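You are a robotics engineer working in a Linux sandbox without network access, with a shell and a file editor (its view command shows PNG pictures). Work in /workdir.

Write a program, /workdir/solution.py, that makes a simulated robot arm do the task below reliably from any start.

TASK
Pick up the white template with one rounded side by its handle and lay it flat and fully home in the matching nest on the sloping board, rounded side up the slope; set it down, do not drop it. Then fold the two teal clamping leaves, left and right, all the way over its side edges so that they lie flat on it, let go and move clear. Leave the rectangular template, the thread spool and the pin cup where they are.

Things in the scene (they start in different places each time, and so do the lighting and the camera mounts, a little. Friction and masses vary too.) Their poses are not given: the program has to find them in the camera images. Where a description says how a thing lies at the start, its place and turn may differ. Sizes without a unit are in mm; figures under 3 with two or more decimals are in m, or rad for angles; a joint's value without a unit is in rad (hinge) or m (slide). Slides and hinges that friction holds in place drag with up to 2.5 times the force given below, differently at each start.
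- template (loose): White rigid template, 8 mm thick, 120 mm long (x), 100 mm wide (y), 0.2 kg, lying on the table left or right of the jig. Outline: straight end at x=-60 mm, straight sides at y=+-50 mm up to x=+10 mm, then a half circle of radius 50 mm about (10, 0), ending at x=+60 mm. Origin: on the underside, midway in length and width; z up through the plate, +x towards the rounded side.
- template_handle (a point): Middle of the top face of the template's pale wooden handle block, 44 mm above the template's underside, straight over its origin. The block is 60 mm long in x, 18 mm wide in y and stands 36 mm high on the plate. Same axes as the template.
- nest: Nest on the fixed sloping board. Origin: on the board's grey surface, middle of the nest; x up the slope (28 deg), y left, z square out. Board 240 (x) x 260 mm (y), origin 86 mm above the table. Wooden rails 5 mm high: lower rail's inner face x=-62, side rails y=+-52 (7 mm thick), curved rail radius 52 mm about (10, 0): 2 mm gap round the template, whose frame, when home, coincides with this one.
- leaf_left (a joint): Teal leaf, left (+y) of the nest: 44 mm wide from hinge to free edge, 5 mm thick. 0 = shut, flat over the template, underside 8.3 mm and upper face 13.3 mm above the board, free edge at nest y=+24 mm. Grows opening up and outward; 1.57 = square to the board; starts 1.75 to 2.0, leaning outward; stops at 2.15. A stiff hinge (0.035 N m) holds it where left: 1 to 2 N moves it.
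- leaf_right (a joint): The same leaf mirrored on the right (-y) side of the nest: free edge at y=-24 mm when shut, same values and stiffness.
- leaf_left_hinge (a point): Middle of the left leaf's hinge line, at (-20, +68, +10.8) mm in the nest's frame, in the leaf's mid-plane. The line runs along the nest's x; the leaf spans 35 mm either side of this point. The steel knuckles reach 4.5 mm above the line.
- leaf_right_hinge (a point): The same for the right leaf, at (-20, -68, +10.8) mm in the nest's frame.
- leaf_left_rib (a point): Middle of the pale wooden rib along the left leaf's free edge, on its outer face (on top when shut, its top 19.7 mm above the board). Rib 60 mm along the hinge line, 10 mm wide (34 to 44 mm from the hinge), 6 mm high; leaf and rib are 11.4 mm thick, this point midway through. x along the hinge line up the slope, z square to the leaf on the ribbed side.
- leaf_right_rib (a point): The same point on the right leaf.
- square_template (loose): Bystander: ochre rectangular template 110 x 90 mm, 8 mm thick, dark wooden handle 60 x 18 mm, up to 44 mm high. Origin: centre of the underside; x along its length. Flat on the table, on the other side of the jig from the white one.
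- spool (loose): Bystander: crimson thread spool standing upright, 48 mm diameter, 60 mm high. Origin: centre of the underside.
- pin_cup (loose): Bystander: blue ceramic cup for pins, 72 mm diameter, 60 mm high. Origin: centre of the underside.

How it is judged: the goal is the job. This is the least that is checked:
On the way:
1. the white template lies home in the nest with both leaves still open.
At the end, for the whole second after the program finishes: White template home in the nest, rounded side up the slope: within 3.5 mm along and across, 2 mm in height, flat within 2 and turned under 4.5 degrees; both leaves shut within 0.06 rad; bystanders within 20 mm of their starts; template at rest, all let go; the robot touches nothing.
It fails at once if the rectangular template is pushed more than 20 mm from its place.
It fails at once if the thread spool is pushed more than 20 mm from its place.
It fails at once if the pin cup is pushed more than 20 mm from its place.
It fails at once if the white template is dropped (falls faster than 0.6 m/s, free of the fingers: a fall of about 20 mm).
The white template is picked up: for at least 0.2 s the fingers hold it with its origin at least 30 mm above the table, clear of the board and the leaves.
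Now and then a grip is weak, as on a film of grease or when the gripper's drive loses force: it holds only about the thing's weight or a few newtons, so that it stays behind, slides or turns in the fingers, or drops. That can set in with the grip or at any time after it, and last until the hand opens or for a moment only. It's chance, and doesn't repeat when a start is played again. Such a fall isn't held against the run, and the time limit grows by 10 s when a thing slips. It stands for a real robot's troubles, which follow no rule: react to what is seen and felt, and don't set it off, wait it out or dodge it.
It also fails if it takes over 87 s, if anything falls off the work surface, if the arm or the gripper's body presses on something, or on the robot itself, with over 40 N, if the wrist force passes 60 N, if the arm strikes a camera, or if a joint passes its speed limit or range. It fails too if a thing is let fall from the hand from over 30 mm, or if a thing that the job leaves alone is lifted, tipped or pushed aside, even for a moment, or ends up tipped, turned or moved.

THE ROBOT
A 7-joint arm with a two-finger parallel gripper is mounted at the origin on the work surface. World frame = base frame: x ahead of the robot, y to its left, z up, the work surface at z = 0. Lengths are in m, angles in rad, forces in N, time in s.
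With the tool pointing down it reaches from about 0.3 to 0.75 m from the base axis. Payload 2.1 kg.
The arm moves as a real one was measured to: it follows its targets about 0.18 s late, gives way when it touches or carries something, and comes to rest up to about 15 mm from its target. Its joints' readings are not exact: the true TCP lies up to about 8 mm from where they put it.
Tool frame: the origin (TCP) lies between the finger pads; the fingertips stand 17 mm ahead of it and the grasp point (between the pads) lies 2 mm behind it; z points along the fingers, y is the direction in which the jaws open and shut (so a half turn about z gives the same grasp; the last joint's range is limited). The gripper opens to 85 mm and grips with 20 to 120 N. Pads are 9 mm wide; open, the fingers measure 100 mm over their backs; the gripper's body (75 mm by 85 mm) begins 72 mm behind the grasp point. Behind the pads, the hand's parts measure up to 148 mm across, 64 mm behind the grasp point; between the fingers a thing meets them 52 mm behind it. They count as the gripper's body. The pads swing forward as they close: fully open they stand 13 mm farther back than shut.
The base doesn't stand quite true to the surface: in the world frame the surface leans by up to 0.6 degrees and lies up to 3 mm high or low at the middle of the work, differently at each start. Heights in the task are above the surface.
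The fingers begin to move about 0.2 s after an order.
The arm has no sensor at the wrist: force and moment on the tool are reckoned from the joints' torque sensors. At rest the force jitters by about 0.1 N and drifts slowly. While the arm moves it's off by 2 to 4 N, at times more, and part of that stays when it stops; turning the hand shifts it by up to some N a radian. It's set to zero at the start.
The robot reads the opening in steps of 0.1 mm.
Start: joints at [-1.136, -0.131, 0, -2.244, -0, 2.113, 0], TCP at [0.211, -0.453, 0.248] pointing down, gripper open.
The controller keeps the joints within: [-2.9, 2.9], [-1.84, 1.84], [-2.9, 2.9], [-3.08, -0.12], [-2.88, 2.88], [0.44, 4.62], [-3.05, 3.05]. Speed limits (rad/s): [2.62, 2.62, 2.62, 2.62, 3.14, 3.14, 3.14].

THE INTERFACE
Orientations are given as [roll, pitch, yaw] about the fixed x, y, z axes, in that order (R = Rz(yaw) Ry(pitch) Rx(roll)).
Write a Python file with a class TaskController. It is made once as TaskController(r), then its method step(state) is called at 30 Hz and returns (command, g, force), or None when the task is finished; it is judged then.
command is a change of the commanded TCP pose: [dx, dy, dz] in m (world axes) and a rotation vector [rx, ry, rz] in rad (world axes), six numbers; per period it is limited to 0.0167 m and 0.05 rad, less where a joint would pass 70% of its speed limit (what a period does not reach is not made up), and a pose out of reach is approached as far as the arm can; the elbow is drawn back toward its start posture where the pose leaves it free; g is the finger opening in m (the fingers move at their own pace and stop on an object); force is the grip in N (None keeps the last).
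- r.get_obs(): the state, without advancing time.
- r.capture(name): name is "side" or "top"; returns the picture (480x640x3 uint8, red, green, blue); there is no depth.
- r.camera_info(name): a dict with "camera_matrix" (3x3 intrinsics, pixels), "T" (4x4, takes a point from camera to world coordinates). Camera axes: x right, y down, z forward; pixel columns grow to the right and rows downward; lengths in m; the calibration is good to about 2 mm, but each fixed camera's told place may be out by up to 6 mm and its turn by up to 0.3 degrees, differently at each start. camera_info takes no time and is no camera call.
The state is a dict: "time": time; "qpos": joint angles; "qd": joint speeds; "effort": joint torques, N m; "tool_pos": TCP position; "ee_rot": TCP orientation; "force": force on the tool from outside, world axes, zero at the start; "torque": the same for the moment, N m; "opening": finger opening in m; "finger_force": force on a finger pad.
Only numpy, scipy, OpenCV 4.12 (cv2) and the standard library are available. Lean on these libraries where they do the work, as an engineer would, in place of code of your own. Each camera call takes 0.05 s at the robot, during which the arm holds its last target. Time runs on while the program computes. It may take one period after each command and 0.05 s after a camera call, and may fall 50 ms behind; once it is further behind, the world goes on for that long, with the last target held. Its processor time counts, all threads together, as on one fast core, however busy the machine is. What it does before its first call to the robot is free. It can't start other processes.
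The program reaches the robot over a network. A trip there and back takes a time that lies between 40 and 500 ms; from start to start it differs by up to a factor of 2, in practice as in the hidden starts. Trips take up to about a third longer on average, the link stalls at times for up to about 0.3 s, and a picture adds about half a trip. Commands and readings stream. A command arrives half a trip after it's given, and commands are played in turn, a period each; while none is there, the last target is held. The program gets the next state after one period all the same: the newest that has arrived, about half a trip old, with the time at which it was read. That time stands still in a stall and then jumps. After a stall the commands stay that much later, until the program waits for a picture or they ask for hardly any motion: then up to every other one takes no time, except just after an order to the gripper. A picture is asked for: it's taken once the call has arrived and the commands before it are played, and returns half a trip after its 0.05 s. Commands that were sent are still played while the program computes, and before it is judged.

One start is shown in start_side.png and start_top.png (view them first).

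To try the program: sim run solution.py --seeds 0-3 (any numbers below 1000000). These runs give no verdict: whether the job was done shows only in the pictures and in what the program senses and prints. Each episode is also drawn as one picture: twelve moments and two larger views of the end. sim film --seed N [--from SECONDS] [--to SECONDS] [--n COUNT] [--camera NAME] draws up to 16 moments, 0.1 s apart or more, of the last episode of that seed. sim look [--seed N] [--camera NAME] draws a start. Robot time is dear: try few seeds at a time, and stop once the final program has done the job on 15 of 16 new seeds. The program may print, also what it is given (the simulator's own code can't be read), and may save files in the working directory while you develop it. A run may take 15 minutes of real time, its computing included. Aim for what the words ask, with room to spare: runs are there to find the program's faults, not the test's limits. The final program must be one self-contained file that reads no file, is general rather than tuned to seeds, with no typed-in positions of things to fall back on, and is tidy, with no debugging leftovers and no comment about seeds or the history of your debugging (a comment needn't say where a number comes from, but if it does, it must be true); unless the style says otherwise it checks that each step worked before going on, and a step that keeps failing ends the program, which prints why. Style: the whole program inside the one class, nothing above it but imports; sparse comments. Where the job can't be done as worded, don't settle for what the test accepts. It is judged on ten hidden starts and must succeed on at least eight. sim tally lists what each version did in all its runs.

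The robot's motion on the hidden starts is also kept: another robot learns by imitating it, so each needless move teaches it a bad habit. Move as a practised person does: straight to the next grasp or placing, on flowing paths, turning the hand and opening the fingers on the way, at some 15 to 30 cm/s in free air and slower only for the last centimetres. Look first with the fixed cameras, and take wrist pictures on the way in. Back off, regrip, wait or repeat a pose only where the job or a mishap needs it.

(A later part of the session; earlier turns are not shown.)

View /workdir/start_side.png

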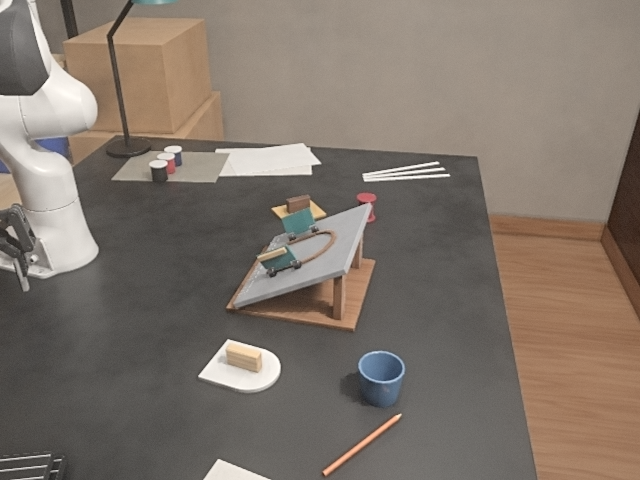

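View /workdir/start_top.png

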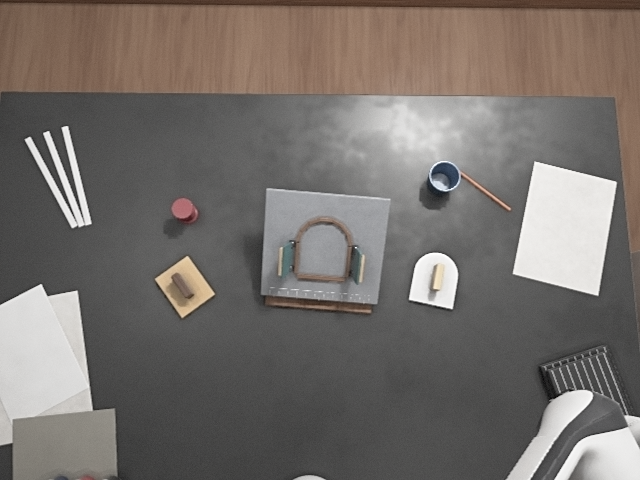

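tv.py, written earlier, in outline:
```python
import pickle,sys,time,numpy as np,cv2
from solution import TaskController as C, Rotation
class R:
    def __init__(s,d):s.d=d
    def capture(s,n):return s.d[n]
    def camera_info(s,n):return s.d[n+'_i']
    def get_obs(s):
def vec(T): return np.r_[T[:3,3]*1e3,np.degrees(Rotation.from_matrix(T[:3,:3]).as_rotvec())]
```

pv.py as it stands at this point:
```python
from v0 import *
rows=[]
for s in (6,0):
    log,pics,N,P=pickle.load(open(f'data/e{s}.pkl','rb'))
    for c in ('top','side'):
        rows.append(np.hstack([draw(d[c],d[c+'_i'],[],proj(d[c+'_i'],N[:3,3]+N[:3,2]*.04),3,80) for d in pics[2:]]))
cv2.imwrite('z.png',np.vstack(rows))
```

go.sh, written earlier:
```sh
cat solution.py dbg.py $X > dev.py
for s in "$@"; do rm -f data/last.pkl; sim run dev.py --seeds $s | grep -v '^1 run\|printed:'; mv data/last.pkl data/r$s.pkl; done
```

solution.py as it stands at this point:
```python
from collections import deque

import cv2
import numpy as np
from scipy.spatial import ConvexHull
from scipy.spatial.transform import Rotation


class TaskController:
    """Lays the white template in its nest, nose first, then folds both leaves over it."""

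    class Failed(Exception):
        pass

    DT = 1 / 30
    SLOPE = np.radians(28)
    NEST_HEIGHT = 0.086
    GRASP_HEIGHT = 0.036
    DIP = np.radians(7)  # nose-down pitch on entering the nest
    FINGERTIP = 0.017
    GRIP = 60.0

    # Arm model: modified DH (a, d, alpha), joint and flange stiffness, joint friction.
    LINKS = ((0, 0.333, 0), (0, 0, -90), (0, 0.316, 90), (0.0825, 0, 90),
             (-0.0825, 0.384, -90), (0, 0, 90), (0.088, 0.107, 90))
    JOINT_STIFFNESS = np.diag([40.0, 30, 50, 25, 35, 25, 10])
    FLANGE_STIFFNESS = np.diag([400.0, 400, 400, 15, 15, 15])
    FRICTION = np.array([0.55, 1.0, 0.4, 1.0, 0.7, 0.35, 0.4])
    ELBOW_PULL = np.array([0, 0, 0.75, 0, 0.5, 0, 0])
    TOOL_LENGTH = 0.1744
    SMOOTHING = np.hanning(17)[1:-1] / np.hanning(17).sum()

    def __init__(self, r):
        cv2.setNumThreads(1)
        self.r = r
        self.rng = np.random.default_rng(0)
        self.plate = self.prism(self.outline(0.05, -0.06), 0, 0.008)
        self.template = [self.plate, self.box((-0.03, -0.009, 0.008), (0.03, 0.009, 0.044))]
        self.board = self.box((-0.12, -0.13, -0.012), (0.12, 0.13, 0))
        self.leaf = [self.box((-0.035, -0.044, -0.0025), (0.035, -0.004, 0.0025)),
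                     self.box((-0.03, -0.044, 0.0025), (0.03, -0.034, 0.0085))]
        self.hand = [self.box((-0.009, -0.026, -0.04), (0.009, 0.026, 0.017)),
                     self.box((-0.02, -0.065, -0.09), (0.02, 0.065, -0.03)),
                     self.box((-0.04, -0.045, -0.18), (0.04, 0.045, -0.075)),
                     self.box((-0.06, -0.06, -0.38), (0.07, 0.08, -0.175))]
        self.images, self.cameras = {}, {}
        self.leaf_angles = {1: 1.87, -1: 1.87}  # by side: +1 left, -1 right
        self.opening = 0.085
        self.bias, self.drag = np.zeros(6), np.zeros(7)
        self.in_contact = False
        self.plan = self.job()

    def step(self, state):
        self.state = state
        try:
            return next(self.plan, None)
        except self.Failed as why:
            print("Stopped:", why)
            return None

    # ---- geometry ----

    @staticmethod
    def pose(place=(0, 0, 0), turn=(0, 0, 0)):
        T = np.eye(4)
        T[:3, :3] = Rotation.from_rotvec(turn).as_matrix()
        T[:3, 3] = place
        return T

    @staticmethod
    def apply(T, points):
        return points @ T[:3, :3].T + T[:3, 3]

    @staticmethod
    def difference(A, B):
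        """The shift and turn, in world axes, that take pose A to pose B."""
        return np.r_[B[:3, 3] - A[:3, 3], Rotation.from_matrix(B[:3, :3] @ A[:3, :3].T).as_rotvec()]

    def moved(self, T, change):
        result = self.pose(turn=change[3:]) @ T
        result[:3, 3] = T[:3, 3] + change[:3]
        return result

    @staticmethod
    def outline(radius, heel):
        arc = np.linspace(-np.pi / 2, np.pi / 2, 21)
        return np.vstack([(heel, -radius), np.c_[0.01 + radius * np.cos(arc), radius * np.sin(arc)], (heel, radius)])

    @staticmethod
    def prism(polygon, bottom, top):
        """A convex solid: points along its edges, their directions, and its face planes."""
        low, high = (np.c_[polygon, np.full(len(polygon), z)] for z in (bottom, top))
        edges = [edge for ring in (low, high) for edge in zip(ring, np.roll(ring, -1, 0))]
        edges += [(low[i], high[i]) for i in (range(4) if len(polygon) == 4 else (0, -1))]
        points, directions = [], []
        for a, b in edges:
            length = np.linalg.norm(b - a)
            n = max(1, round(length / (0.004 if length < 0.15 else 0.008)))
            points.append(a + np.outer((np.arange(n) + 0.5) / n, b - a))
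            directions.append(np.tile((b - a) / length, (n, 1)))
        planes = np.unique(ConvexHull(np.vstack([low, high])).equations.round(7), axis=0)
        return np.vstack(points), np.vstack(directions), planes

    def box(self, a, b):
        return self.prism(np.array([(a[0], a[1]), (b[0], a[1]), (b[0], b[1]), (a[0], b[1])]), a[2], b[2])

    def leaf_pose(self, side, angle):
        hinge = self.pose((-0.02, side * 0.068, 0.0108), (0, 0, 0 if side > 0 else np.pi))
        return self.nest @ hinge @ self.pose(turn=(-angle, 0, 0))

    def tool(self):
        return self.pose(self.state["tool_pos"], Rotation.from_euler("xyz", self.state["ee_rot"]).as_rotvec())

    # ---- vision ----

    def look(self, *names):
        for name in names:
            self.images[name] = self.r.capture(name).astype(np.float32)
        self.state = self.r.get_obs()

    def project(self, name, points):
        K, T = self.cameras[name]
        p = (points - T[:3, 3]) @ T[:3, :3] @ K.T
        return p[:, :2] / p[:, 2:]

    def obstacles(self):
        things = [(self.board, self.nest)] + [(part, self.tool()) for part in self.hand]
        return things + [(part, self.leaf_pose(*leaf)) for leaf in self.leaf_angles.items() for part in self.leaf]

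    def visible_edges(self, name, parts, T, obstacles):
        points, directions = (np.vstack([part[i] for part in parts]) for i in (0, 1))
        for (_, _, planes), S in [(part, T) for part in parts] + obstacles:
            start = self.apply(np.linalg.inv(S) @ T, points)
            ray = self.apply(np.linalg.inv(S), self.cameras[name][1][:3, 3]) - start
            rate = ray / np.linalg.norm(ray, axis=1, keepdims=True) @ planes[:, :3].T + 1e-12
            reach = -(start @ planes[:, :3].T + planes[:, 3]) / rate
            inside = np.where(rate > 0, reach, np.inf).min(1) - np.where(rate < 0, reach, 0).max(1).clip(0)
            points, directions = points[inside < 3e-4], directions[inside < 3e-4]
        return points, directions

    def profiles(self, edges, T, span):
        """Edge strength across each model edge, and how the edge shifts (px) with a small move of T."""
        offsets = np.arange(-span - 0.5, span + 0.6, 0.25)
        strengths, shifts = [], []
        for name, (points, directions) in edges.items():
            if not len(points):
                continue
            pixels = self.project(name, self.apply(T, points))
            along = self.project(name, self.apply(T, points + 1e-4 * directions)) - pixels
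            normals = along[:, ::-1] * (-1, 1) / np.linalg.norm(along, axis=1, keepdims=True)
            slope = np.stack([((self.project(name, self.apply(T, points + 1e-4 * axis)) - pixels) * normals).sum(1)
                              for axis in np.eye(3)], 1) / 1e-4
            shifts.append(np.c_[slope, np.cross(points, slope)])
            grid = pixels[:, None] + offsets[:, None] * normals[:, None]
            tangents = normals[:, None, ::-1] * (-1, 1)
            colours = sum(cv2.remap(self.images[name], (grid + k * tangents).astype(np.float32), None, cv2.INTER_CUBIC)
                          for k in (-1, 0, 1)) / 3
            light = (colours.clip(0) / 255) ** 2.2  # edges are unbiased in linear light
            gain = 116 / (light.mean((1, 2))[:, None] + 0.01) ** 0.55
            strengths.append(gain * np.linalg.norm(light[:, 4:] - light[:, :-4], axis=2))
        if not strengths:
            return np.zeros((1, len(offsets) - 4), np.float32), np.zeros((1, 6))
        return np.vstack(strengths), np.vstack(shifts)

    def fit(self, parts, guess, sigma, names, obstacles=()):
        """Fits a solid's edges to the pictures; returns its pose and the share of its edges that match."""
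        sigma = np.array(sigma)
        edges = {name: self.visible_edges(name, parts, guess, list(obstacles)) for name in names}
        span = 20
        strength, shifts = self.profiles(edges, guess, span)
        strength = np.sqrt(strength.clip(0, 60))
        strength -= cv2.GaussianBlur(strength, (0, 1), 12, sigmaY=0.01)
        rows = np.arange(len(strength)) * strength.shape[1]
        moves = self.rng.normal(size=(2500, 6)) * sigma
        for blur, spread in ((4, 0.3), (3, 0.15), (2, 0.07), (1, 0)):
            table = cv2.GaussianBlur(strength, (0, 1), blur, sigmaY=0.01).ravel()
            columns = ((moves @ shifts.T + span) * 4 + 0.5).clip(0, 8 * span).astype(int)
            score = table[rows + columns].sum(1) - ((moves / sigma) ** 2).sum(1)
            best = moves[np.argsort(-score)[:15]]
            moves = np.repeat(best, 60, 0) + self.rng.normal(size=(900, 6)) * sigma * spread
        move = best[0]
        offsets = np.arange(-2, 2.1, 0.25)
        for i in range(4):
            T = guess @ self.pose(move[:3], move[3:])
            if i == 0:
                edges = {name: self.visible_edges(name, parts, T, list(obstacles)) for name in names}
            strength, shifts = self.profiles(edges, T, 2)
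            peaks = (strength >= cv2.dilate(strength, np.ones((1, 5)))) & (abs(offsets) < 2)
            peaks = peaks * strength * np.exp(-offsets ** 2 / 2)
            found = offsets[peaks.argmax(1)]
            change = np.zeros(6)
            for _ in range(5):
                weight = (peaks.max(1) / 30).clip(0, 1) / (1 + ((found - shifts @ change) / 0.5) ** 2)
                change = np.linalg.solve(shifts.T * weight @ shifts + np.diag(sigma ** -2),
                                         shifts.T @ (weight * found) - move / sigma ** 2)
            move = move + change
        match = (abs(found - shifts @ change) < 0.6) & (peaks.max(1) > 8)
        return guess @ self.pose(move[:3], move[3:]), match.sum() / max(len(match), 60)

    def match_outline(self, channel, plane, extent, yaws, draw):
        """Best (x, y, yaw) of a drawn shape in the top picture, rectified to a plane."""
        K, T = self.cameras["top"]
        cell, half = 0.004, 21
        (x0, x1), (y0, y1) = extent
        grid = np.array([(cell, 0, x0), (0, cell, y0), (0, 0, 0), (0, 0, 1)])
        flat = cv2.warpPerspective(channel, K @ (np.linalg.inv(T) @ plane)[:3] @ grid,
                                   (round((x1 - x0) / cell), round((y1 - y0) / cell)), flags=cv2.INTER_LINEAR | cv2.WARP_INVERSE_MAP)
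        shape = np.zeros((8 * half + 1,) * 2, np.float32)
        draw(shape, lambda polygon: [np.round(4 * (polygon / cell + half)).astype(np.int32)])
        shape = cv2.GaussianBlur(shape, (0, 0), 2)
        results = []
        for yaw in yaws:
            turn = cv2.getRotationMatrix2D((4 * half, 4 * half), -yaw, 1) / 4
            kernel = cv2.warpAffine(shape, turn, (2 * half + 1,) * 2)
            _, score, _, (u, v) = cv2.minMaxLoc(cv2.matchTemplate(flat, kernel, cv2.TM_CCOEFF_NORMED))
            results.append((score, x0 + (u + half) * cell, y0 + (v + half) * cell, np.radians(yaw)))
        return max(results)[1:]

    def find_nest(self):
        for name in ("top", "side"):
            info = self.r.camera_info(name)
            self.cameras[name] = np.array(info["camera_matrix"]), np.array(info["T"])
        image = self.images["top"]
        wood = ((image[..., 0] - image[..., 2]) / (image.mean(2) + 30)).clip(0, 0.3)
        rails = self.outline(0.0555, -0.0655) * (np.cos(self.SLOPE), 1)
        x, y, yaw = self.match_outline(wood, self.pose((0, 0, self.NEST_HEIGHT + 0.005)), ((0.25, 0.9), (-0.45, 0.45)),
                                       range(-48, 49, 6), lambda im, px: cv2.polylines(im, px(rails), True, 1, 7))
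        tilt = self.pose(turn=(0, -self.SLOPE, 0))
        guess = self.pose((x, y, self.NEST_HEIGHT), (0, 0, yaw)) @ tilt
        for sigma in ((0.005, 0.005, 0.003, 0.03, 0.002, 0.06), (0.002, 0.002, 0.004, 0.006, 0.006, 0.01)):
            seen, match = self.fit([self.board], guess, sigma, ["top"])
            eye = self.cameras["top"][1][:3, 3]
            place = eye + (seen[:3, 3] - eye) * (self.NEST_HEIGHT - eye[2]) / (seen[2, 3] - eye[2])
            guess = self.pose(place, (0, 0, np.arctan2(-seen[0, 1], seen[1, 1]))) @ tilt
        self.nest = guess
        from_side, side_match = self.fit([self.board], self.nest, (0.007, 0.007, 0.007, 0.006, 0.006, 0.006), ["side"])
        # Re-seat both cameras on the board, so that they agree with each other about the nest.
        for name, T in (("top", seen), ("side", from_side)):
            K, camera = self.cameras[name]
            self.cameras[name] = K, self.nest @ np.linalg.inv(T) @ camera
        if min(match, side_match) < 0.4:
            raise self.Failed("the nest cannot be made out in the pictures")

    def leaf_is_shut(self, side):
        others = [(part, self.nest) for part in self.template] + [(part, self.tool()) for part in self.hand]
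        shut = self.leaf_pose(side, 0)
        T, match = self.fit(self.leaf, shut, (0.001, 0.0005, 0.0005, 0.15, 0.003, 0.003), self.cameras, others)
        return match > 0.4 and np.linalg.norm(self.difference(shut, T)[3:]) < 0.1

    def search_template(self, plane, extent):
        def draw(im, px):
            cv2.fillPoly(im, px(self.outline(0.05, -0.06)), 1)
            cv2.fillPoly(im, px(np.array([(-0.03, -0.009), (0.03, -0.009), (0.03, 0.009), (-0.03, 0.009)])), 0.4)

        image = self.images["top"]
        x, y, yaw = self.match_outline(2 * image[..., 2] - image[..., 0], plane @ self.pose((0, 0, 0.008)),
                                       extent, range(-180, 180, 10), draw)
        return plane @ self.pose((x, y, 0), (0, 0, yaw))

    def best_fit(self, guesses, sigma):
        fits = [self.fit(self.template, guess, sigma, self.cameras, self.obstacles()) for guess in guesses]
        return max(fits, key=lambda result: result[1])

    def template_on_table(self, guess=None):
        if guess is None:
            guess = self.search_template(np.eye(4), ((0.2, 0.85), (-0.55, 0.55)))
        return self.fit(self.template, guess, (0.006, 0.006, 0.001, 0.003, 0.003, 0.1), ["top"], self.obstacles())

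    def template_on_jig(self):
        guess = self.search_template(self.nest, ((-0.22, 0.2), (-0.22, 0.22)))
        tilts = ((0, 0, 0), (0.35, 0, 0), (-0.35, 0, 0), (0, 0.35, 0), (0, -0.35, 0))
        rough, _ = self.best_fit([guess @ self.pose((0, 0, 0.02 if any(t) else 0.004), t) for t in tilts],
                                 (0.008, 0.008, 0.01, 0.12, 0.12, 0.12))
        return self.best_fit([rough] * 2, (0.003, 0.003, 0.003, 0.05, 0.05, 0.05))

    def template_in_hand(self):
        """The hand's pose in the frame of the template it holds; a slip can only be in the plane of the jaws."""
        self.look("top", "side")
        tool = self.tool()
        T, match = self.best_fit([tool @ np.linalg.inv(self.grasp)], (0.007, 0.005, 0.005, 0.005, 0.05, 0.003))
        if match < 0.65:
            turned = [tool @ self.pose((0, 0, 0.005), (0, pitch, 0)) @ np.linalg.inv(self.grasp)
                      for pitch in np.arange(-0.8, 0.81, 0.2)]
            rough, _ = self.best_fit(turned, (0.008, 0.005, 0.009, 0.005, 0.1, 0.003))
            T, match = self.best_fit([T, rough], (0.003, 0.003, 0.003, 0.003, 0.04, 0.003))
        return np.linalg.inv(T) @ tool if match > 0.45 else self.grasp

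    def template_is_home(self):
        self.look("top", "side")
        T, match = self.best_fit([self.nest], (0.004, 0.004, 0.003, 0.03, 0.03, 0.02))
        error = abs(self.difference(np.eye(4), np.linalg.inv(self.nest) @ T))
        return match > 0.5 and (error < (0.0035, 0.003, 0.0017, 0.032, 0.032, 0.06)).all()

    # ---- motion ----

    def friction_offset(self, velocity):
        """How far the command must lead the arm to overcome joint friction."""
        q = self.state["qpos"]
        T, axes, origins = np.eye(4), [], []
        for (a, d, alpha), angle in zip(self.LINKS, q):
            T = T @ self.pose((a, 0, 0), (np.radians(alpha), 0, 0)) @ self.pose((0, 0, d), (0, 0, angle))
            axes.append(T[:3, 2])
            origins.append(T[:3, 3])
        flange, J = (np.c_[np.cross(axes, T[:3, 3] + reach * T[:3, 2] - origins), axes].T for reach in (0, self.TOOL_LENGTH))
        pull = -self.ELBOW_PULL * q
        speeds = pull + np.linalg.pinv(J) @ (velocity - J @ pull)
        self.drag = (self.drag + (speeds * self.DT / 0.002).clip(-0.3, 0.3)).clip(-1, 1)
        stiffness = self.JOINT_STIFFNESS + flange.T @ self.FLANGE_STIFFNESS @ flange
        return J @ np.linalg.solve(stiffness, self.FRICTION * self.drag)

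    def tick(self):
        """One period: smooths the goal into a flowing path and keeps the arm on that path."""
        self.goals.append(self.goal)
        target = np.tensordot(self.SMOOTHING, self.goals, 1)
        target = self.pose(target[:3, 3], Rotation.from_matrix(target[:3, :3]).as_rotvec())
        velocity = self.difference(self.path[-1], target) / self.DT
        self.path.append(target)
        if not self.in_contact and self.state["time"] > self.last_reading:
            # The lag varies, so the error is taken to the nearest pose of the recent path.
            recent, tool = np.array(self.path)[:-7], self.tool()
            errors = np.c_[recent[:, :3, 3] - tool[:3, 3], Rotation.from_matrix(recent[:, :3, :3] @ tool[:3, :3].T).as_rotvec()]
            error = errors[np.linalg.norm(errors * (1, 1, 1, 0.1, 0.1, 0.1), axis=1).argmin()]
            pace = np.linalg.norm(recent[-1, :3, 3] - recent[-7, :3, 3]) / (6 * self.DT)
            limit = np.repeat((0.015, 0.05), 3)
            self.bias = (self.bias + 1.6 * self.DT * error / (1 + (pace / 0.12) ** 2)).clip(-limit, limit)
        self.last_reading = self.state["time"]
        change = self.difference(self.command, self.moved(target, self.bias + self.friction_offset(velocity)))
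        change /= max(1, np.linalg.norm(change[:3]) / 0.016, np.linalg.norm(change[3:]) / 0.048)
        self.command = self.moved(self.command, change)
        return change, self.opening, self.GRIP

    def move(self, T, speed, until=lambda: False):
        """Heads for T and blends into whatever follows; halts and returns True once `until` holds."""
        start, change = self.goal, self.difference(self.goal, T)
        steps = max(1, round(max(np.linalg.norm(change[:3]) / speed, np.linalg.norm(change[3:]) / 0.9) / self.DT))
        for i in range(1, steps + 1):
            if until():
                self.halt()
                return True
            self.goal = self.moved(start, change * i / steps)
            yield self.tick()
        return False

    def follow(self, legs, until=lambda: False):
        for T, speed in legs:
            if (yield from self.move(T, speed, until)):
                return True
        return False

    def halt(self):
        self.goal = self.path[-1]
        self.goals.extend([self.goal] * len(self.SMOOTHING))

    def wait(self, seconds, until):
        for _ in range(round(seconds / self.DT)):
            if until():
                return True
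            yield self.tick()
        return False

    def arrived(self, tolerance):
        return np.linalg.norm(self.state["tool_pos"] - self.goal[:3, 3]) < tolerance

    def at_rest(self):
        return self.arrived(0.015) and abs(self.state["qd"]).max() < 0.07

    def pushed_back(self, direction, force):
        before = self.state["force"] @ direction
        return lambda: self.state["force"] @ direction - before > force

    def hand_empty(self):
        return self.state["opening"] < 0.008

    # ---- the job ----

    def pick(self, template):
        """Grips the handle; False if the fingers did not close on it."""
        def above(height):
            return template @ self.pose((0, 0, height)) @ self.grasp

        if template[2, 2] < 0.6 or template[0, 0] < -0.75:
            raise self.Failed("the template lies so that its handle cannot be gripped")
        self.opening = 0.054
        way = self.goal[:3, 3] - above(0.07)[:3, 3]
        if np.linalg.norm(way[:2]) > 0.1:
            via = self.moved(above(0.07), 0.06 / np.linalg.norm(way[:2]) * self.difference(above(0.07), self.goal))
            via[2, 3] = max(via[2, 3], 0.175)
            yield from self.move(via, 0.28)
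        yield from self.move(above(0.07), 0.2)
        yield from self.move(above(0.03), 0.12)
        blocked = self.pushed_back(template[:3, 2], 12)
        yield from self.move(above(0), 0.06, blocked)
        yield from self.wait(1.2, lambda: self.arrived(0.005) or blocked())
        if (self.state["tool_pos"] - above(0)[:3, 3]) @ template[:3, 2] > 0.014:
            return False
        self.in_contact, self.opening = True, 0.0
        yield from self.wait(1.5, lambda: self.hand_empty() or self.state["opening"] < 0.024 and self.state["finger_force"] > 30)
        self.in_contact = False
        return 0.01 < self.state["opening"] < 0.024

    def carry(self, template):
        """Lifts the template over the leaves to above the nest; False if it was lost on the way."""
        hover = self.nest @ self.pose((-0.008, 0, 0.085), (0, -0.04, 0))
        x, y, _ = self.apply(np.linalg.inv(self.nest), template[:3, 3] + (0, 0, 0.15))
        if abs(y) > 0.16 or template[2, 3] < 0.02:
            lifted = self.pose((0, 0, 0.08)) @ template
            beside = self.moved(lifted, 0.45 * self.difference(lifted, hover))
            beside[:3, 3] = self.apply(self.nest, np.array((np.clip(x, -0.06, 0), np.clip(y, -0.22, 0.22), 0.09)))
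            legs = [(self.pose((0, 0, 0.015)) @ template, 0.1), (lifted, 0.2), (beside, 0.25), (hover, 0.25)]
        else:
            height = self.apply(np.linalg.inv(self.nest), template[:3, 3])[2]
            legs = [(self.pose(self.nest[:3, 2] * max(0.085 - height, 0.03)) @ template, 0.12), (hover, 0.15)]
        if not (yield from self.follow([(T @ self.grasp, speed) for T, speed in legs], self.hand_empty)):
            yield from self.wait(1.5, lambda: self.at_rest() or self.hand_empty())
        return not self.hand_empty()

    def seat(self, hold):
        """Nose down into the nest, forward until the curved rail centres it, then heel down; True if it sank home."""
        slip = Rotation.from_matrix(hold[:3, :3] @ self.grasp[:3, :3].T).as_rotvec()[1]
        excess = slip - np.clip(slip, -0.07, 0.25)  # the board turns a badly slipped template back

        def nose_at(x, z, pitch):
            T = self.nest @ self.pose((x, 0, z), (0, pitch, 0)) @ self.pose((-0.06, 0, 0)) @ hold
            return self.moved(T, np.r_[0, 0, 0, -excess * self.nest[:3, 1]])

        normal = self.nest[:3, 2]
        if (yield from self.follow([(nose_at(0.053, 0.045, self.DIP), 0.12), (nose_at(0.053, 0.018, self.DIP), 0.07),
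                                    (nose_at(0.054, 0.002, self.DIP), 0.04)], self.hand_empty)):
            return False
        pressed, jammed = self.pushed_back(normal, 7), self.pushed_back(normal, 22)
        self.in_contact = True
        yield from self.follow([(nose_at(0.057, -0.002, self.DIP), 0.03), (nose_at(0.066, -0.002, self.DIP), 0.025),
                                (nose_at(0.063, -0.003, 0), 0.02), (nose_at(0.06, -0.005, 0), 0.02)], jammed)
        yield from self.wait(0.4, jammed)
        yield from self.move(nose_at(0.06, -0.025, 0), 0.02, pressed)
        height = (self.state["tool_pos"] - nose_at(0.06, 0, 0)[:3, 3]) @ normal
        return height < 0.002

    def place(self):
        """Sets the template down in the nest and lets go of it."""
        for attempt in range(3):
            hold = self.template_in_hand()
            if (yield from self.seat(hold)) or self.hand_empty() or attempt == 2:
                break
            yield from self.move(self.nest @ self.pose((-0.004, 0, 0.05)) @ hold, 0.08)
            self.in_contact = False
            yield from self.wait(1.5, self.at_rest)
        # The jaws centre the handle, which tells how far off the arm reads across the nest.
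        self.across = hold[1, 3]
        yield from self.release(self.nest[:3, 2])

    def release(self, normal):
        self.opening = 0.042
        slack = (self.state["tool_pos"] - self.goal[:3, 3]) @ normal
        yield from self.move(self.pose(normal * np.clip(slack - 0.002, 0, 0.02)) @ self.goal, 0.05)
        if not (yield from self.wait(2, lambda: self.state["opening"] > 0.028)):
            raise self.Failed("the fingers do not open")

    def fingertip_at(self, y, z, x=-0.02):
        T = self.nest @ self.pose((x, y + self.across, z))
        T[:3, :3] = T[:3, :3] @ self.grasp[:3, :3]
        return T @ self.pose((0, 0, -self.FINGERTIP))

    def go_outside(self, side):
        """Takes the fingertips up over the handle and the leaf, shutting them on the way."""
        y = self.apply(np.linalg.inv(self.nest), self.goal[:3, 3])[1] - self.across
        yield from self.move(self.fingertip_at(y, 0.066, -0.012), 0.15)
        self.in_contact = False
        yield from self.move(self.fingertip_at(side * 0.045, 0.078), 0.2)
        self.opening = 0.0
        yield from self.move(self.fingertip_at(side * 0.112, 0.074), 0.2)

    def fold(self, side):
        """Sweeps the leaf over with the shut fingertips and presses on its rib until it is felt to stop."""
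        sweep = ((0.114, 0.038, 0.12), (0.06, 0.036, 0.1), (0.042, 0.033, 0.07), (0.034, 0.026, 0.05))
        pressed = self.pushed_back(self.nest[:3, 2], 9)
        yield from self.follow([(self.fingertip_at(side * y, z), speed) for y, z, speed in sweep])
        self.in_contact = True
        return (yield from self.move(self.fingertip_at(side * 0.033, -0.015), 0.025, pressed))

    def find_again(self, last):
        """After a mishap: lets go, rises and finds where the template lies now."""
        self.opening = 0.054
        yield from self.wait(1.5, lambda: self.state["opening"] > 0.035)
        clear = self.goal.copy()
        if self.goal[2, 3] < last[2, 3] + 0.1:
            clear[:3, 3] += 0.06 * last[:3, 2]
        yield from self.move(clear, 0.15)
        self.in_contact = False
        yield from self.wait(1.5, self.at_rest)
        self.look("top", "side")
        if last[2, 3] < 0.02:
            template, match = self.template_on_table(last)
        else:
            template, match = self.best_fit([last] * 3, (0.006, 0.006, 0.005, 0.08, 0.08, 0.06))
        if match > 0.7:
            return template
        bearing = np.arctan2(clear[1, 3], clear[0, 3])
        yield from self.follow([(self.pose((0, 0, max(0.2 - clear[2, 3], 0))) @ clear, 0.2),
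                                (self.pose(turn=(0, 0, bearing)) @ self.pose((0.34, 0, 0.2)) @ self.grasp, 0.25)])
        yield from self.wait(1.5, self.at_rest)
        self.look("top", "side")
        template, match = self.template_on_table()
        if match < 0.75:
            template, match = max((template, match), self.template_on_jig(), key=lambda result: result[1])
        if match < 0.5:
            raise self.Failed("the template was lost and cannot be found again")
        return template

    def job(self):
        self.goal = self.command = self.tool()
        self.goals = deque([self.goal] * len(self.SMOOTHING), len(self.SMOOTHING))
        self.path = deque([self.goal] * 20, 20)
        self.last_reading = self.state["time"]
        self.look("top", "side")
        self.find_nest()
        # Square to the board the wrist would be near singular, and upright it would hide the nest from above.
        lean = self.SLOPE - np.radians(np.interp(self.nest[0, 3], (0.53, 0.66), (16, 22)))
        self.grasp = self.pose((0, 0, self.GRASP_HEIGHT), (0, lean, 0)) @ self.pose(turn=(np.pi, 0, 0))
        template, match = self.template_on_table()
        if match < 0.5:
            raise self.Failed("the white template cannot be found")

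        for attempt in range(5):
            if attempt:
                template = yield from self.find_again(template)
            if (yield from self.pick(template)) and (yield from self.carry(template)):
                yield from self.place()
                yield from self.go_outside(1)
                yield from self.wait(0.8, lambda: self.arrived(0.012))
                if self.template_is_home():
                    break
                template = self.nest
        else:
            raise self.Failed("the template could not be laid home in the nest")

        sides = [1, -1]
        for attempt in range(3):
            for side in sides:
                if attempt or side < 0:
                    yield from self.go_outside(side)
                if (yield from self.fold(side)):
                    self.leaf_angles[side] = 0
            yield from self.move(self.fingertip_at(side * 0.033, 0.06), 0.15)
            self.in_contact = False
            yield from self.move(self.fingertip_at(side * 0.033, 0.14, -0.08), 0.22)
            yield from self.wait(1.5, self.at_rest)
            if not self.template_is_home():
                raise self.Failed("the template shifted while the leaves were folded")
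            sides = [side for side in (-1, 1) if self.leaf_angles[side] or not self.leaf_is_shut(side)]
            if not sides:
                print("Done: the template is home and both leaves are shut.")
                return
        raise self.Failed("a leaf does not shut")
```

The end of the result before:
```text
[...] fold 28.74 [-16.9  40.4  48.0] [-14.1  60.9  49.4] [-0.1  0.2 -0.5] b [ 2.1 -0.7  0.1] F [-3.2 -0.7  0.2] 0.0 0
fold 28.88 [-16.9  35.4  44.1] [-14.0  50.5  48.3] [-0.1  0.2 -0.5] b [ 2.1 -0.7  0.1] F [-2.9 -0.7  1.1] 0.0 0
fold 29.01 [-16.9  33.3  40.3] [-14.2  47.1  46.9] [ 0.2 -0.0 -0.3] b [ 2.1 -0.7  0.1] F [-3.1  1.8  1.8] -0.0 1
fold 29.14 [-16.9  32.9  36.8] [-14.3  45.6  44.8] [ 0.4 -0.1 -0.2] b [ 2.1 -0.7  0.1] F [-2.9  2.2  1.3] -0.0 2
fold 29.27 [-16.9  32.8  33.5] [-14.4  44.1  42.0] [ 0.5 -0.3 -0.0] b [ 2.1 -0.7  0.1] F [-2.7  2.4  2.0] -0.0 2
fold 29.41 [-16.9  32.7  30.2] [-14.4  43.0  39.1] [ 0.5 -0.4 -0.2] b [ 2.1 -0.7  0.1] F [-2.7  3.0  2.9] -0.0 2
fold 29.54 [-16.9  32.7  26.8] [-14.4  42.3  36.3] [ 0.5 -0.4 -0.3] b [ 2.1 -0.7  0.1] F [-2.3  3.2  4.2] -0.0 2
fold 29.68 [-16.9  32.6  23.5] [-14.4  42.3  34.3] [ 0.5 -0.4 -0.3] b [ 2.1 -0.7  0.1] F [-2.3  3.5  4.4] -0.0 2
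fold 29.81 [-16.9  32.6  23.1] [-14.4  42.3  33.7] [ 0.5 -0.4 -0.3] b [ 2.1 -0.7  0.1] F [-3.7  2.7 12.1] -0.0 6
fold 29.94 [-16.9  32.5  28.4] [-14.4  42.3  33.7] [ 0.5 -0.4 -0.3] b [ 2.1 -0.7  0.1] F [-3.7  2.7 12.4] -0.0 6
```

```bash
cd /workdir; cat > pv.py <<'E'
from tv import *
rows=[]
for s in sys.argv[1:]:
    d=pickle.load(open(f'data/r{s}.pkl','rb'));P=d['pics'];c=C(R(P[0]));c.look('top','side');c.find_nest();ims=[];F=dict(d['fits'])
    for i in list(F)[:4]:
        c.r=R(P[i]);c.look('top','side');c.leaf_angles=P[i]['leaves'];T=F[i]
        ims.append(np.vstack([show(c,n,[(c.template,T,c.obstacles())],T[:3,3]) for n in('top','side')]))
    rows.append(np.hstack((ims+[ims[0]*0]*4)[:4]))
cv2.imwrite('z.png',np.vstack(rows))
E
python pv.py 6; sim film --seed 6 --from 13.2 --to 16.2 --n 16 --camera side
```

View /workdir/z.png

```text
picture: /workdir/pics/part_0_6.png
```

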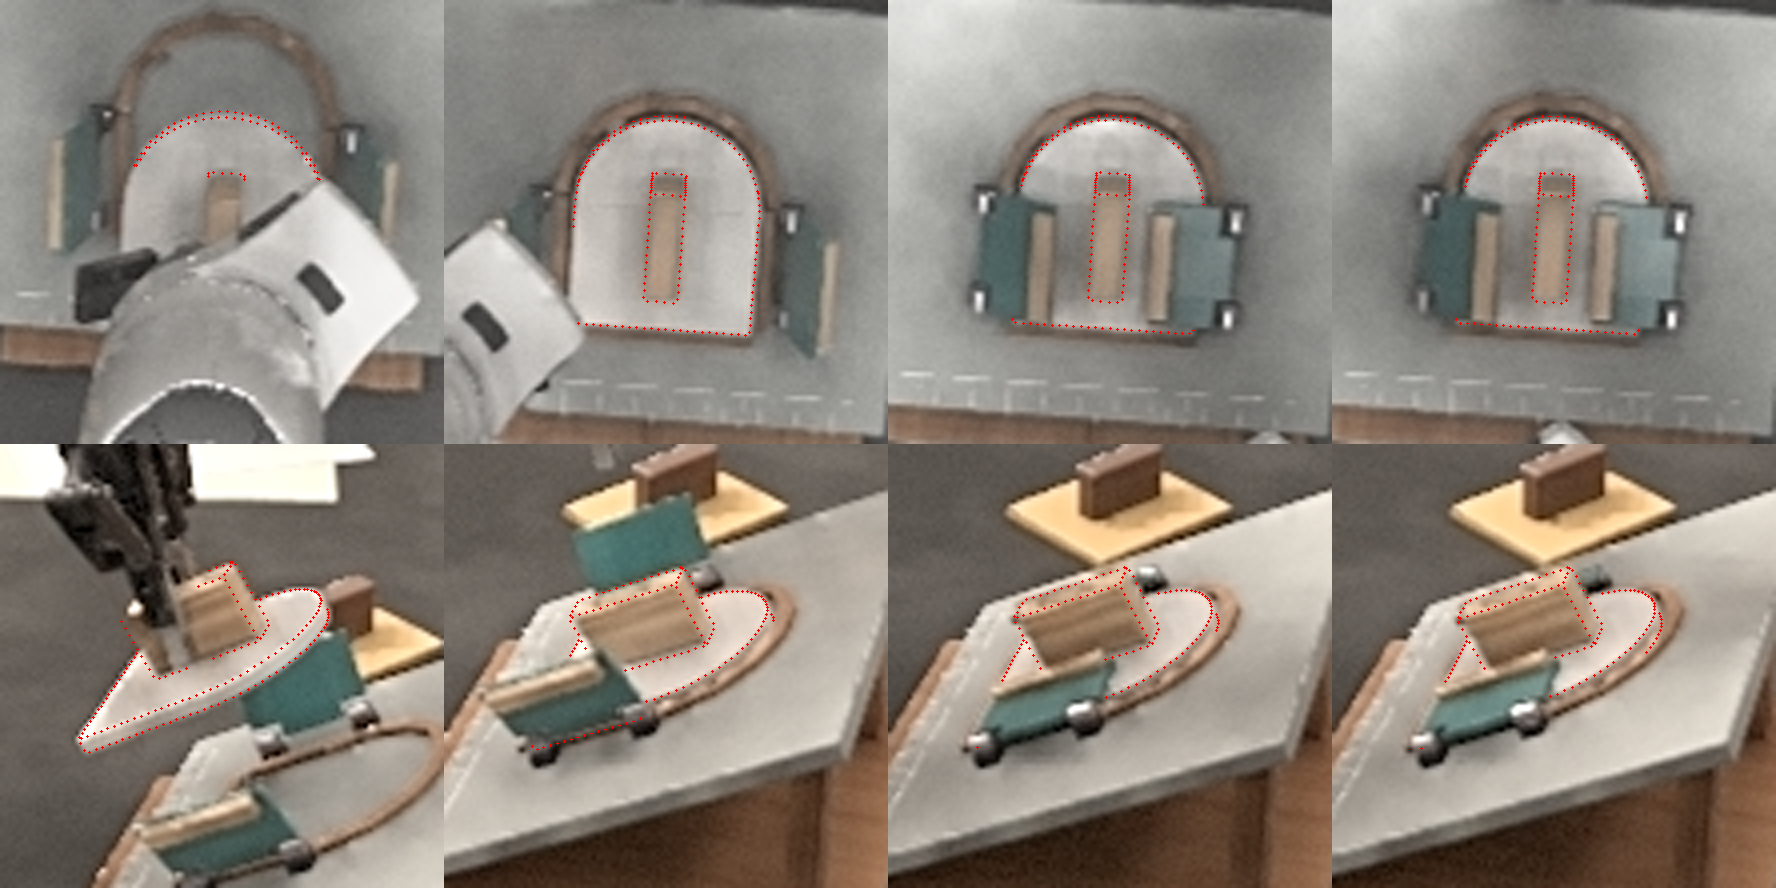

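```bash
cd /workdir; python - <<'E'
s=open('solution.py').read()
s=s.replace("""                     self.box((-0.06, -0.06, -0.38), (0.07, 0.08, -0.175))]""","""                     self.prism(np.array([(0.05, -0.02), (0.02, -0.05), (-0.05, -0.05), (-0.05, 0.05),
                                          (0.02, 0.05), (0.05, 0.02)]), -0.37, -0.175),
                     self.prism(np.array([(0.025, -0.025), (0.085, 0.043), (0.043, 0.085), (-0.025, 0.025)]), -0.22, -0.175)]""")
s=s.replace("""sweep = ((0.114, 0.038, 0.12), (0.06, 0.036, 0.1), (0.042, 0.033, 0.07), (0.034, 0.026, 0.05))""",
"""sweep = ((0.114, 0.039, 0.12), (0.082, 0.045, 0.1), (0.036, 0.04, 0.09), (0.032, 0.03, 0.04))""")
s=s.replace("self.fingertip_at(side * 0.033, -0.015), 0.025","self.fingertip_at(side * 0.031, -0.015), 0.03")
s=s.replace("""        y = self.apply(np.linalg.inv(self.nest), self.goal[:3, 3])[1] - self.across
        yield from self.move(self.fingertip_at(y, 0.066, -0.012), 0.15)
        self.in_contact = False
""","""        yield from self.rise()
""")
s=s.replace("""    def go_outside(""","""    def rise(self):
        \"\"\"Straight up from where the fingers really are, so that they drag nothing along.\"\"\"
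        x, y, z = self.apply(np.linalg.inv(self.nest) @ self.tool(), np.array((0, 0, self.FINGERTIP)))
        if z < 0.06:
            yield from self.follow([(self.fingertip_at(y - self.across, z, x), 0.15),
                                    (self.fingertip_at(y - self.across, 0.066, x), 0.15)])
        self.in_contact = False

    def go_outside(""")
s=s.replace("""            yield from self.move(self.fingertip_at(side * 0.033, 0.06), 0.15)
            self.in_contact = False
""","""            yield from self.rise()
""")
s=s.replace("if match < 0.65:\n            turned","if match < 0.55:\n            turned")
open('solution.py','w').write(s)
E
bash go.sh 1 5 3 8; python pv.py 1 5
```

View /workdir/z.png

```text
seed 1: ran (22.76 s, 0.31 s of it while the program computed)
  peaks (forces smoothed over 0.04 s; joint_speed as a share of its limit): {'wrist_N': 15.89, 'joint_speed': 0.34}
    0.3   table [519.6 300.0   0.1   0.0   0.0 -15.3] 0.90
    5.5 pick True [-0.3 -3.1 -1.9 -0.5 -0.3 -0.1] 0.01606 59
    8.0 carry True 0.01606 58
    8.3   fit 1 [-8.1  5.8 89.9  0.2 -0.1  0.1] 0.68
    11.1 seat True hold [3.2 7.6 7.8 0.2 1.6 0.0] fk [ 2.3 -0.1  1.4  0.4  0.3 -0.2] [0.5 2.4 8.0]
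    13.4   fit 1 [-1.7  1.2  0.3  0.9  0.7  0.3] 0.76
    15.9 fold True [-19.6  24.4  19.0]
    19.4 fold True [-18.0 -37.1  19.1]
    21.3   fit 1 [-1.9  1.3  0.7  1.5  0.8 -0.2] 0.75
    21.3   leaf [-0.4  0.3  0.2 -0.1  0.0 -0.0] 0.70
    21.3   leaf [ 0.4  0.4  0.1 -0.0  0.0 -0.0] 0.73
    Done: the template is home and both leaves are shut.
seed 1 drawn, picture: /workdir/pics/film_19_1.png
seed 5: ran (20.66 s, 0.25 s of it while the program computed)
  peaks (forces smoothed over 0.04 s; joint_speed as a share of its limit): {'wrist_N': 14.87, 'joint_speed': 0.26}
    0.3   table [ 495.2 -349.0   -0.3   -0.0    0.0  -38.4] 0.85
    3.7 pick True [-1.8 -0.9 -1.0 -0.3 -0.1 -0.2] 0.015622 60
    6.2 carry True 0.015622 60
    6.5   fit 1 [-8.9  0.9 82.1  0.5 -1.0 -0.1] 0.87
    9.3 seat True hold [2.1 3.5 0.6 0.3 0.8 0.0] fk [ 1.1  2.6 -0.3  0.0  0.4  0.2] [-2.1 -0.2  6.3]
    11.4   fit 1 [-2.1 -1.5 -0.1  0.5  0.0  0.1] 0.78
    13.8 fold True [-17.4  25.9  20.2]
    17.3 fold True [-19.9 -32.5  19.5]
    19.2   fit 1 [-1.9 -1.7  0.4  0.3  0.6 -0.1] 0.73
    19.2   leaf [-0.3  0.8  0.2  0.1  0.0 -0.0] 0.73
    19.2   leaf [ 0.3  0.2  0.1  0.5 -0.0 -0.0] 0.78
    Done: the template is home and both leaves are shut.
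seed 5 drawn, picture: /workdir/pics/film_20_5.png
seed 3: ran (22.88 s, 0.27 s of it while the program computed)
  peaks (forces smoothed over 0.04 s; joint_speed as a share of its limit): {'wrist_N': 17.08, 'joint_speed': 0.35}
    0.4   table [527.7 284.9  -0.0  -0.0  -0.0 -29.4] 0.89
    5.5 pick True [-0.0 -3.3 -1.8 -0.3 -0.5 -0.1] 0.016205999999999998 51
    8.1 carry True 0.015914 59
    8.5   fit 1 [-13.4  -1.2  84.4   0.5  -0.5  -0.4] 0.75
    11.2 seat True hold [-1.1 -2.9  4.1  0.2  0.9 -0.0] fk [2.8 1.1 0.7 0.2 0.2 0.0] [-3.9 -1.4  7.3]
    13.5   fit 1 [-2.4  0.8  0.3  0.4  0.2  0.3] 0.75
    15.9 fold True [-17.9  33.7  19.6]
    19.4 fold True [-18.6 -28.5  19.7]
    21.4   fit 1 [-2.5  1.3 -0.2 -0.2  0.4 -0.1] 0.75
    21.4   leaf [ 1.1  0.3  0.2 -0.3 -0.0  0.0] 0.61
    21.4   leaf [-0.6  0.1  0.1 -0.2 -0.0 -0.0] 0.79
    Done: the template is home and both leaves are shut.
seed 3 drawn, picture: /workdir/pics/film_21_3.png
seed 8: ran (22.25 s, 0.41 s of it while the program computed)
  peaks (forces smoothed over 0.04 s; joint_speed as a share of its limit): {'wrist_N': 15.37, 'joint_speed': 0.28}
    0.4   table [ 488.1 -335.7    0.1    0.0   -0.0  -18.6] 0.86
    3.9 pick True [-2.2 -0.9 -1.6 -0.3  0.1  0.5] 0.015914 60
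    6.5 carry True 0.015914 59
    7.0   fit 1 [-13.1  -4.5  86.6   0.3  -0.8  -0.0] 0.74
    10.2 seat True hold [-1.1 -0.8  4.1  0.0  1.0 -0.0] fk [ 1.8  2.2 -0.2  0.0 -0.1 -0.3] [2.1 2.1 5.1]
    12.5   fit 1 [-1.9 -0.9  0.0  0.8  0.4  0.2] 0.76
    14.9 fold True [-20.4  30.9  20.5]
    18.6 fold True [-18.4 -37.8  14.3]
    20.8   fit 1 [-1.7 -1.2  0.4  0.6  0.7  0.1] 0.76
    20.8   leaf [-0.4  0.4 -0.0 -0.2 -0.0 -0.0] 0.71
    20.8   leaf [ 0.3  0.3  0.0 -0.4  0.0 -0.0] 0.81
    Done: the template is home and both leaves are shut.
seed 8 drawn, picture: /workdir/pics/film_22_8.png
```

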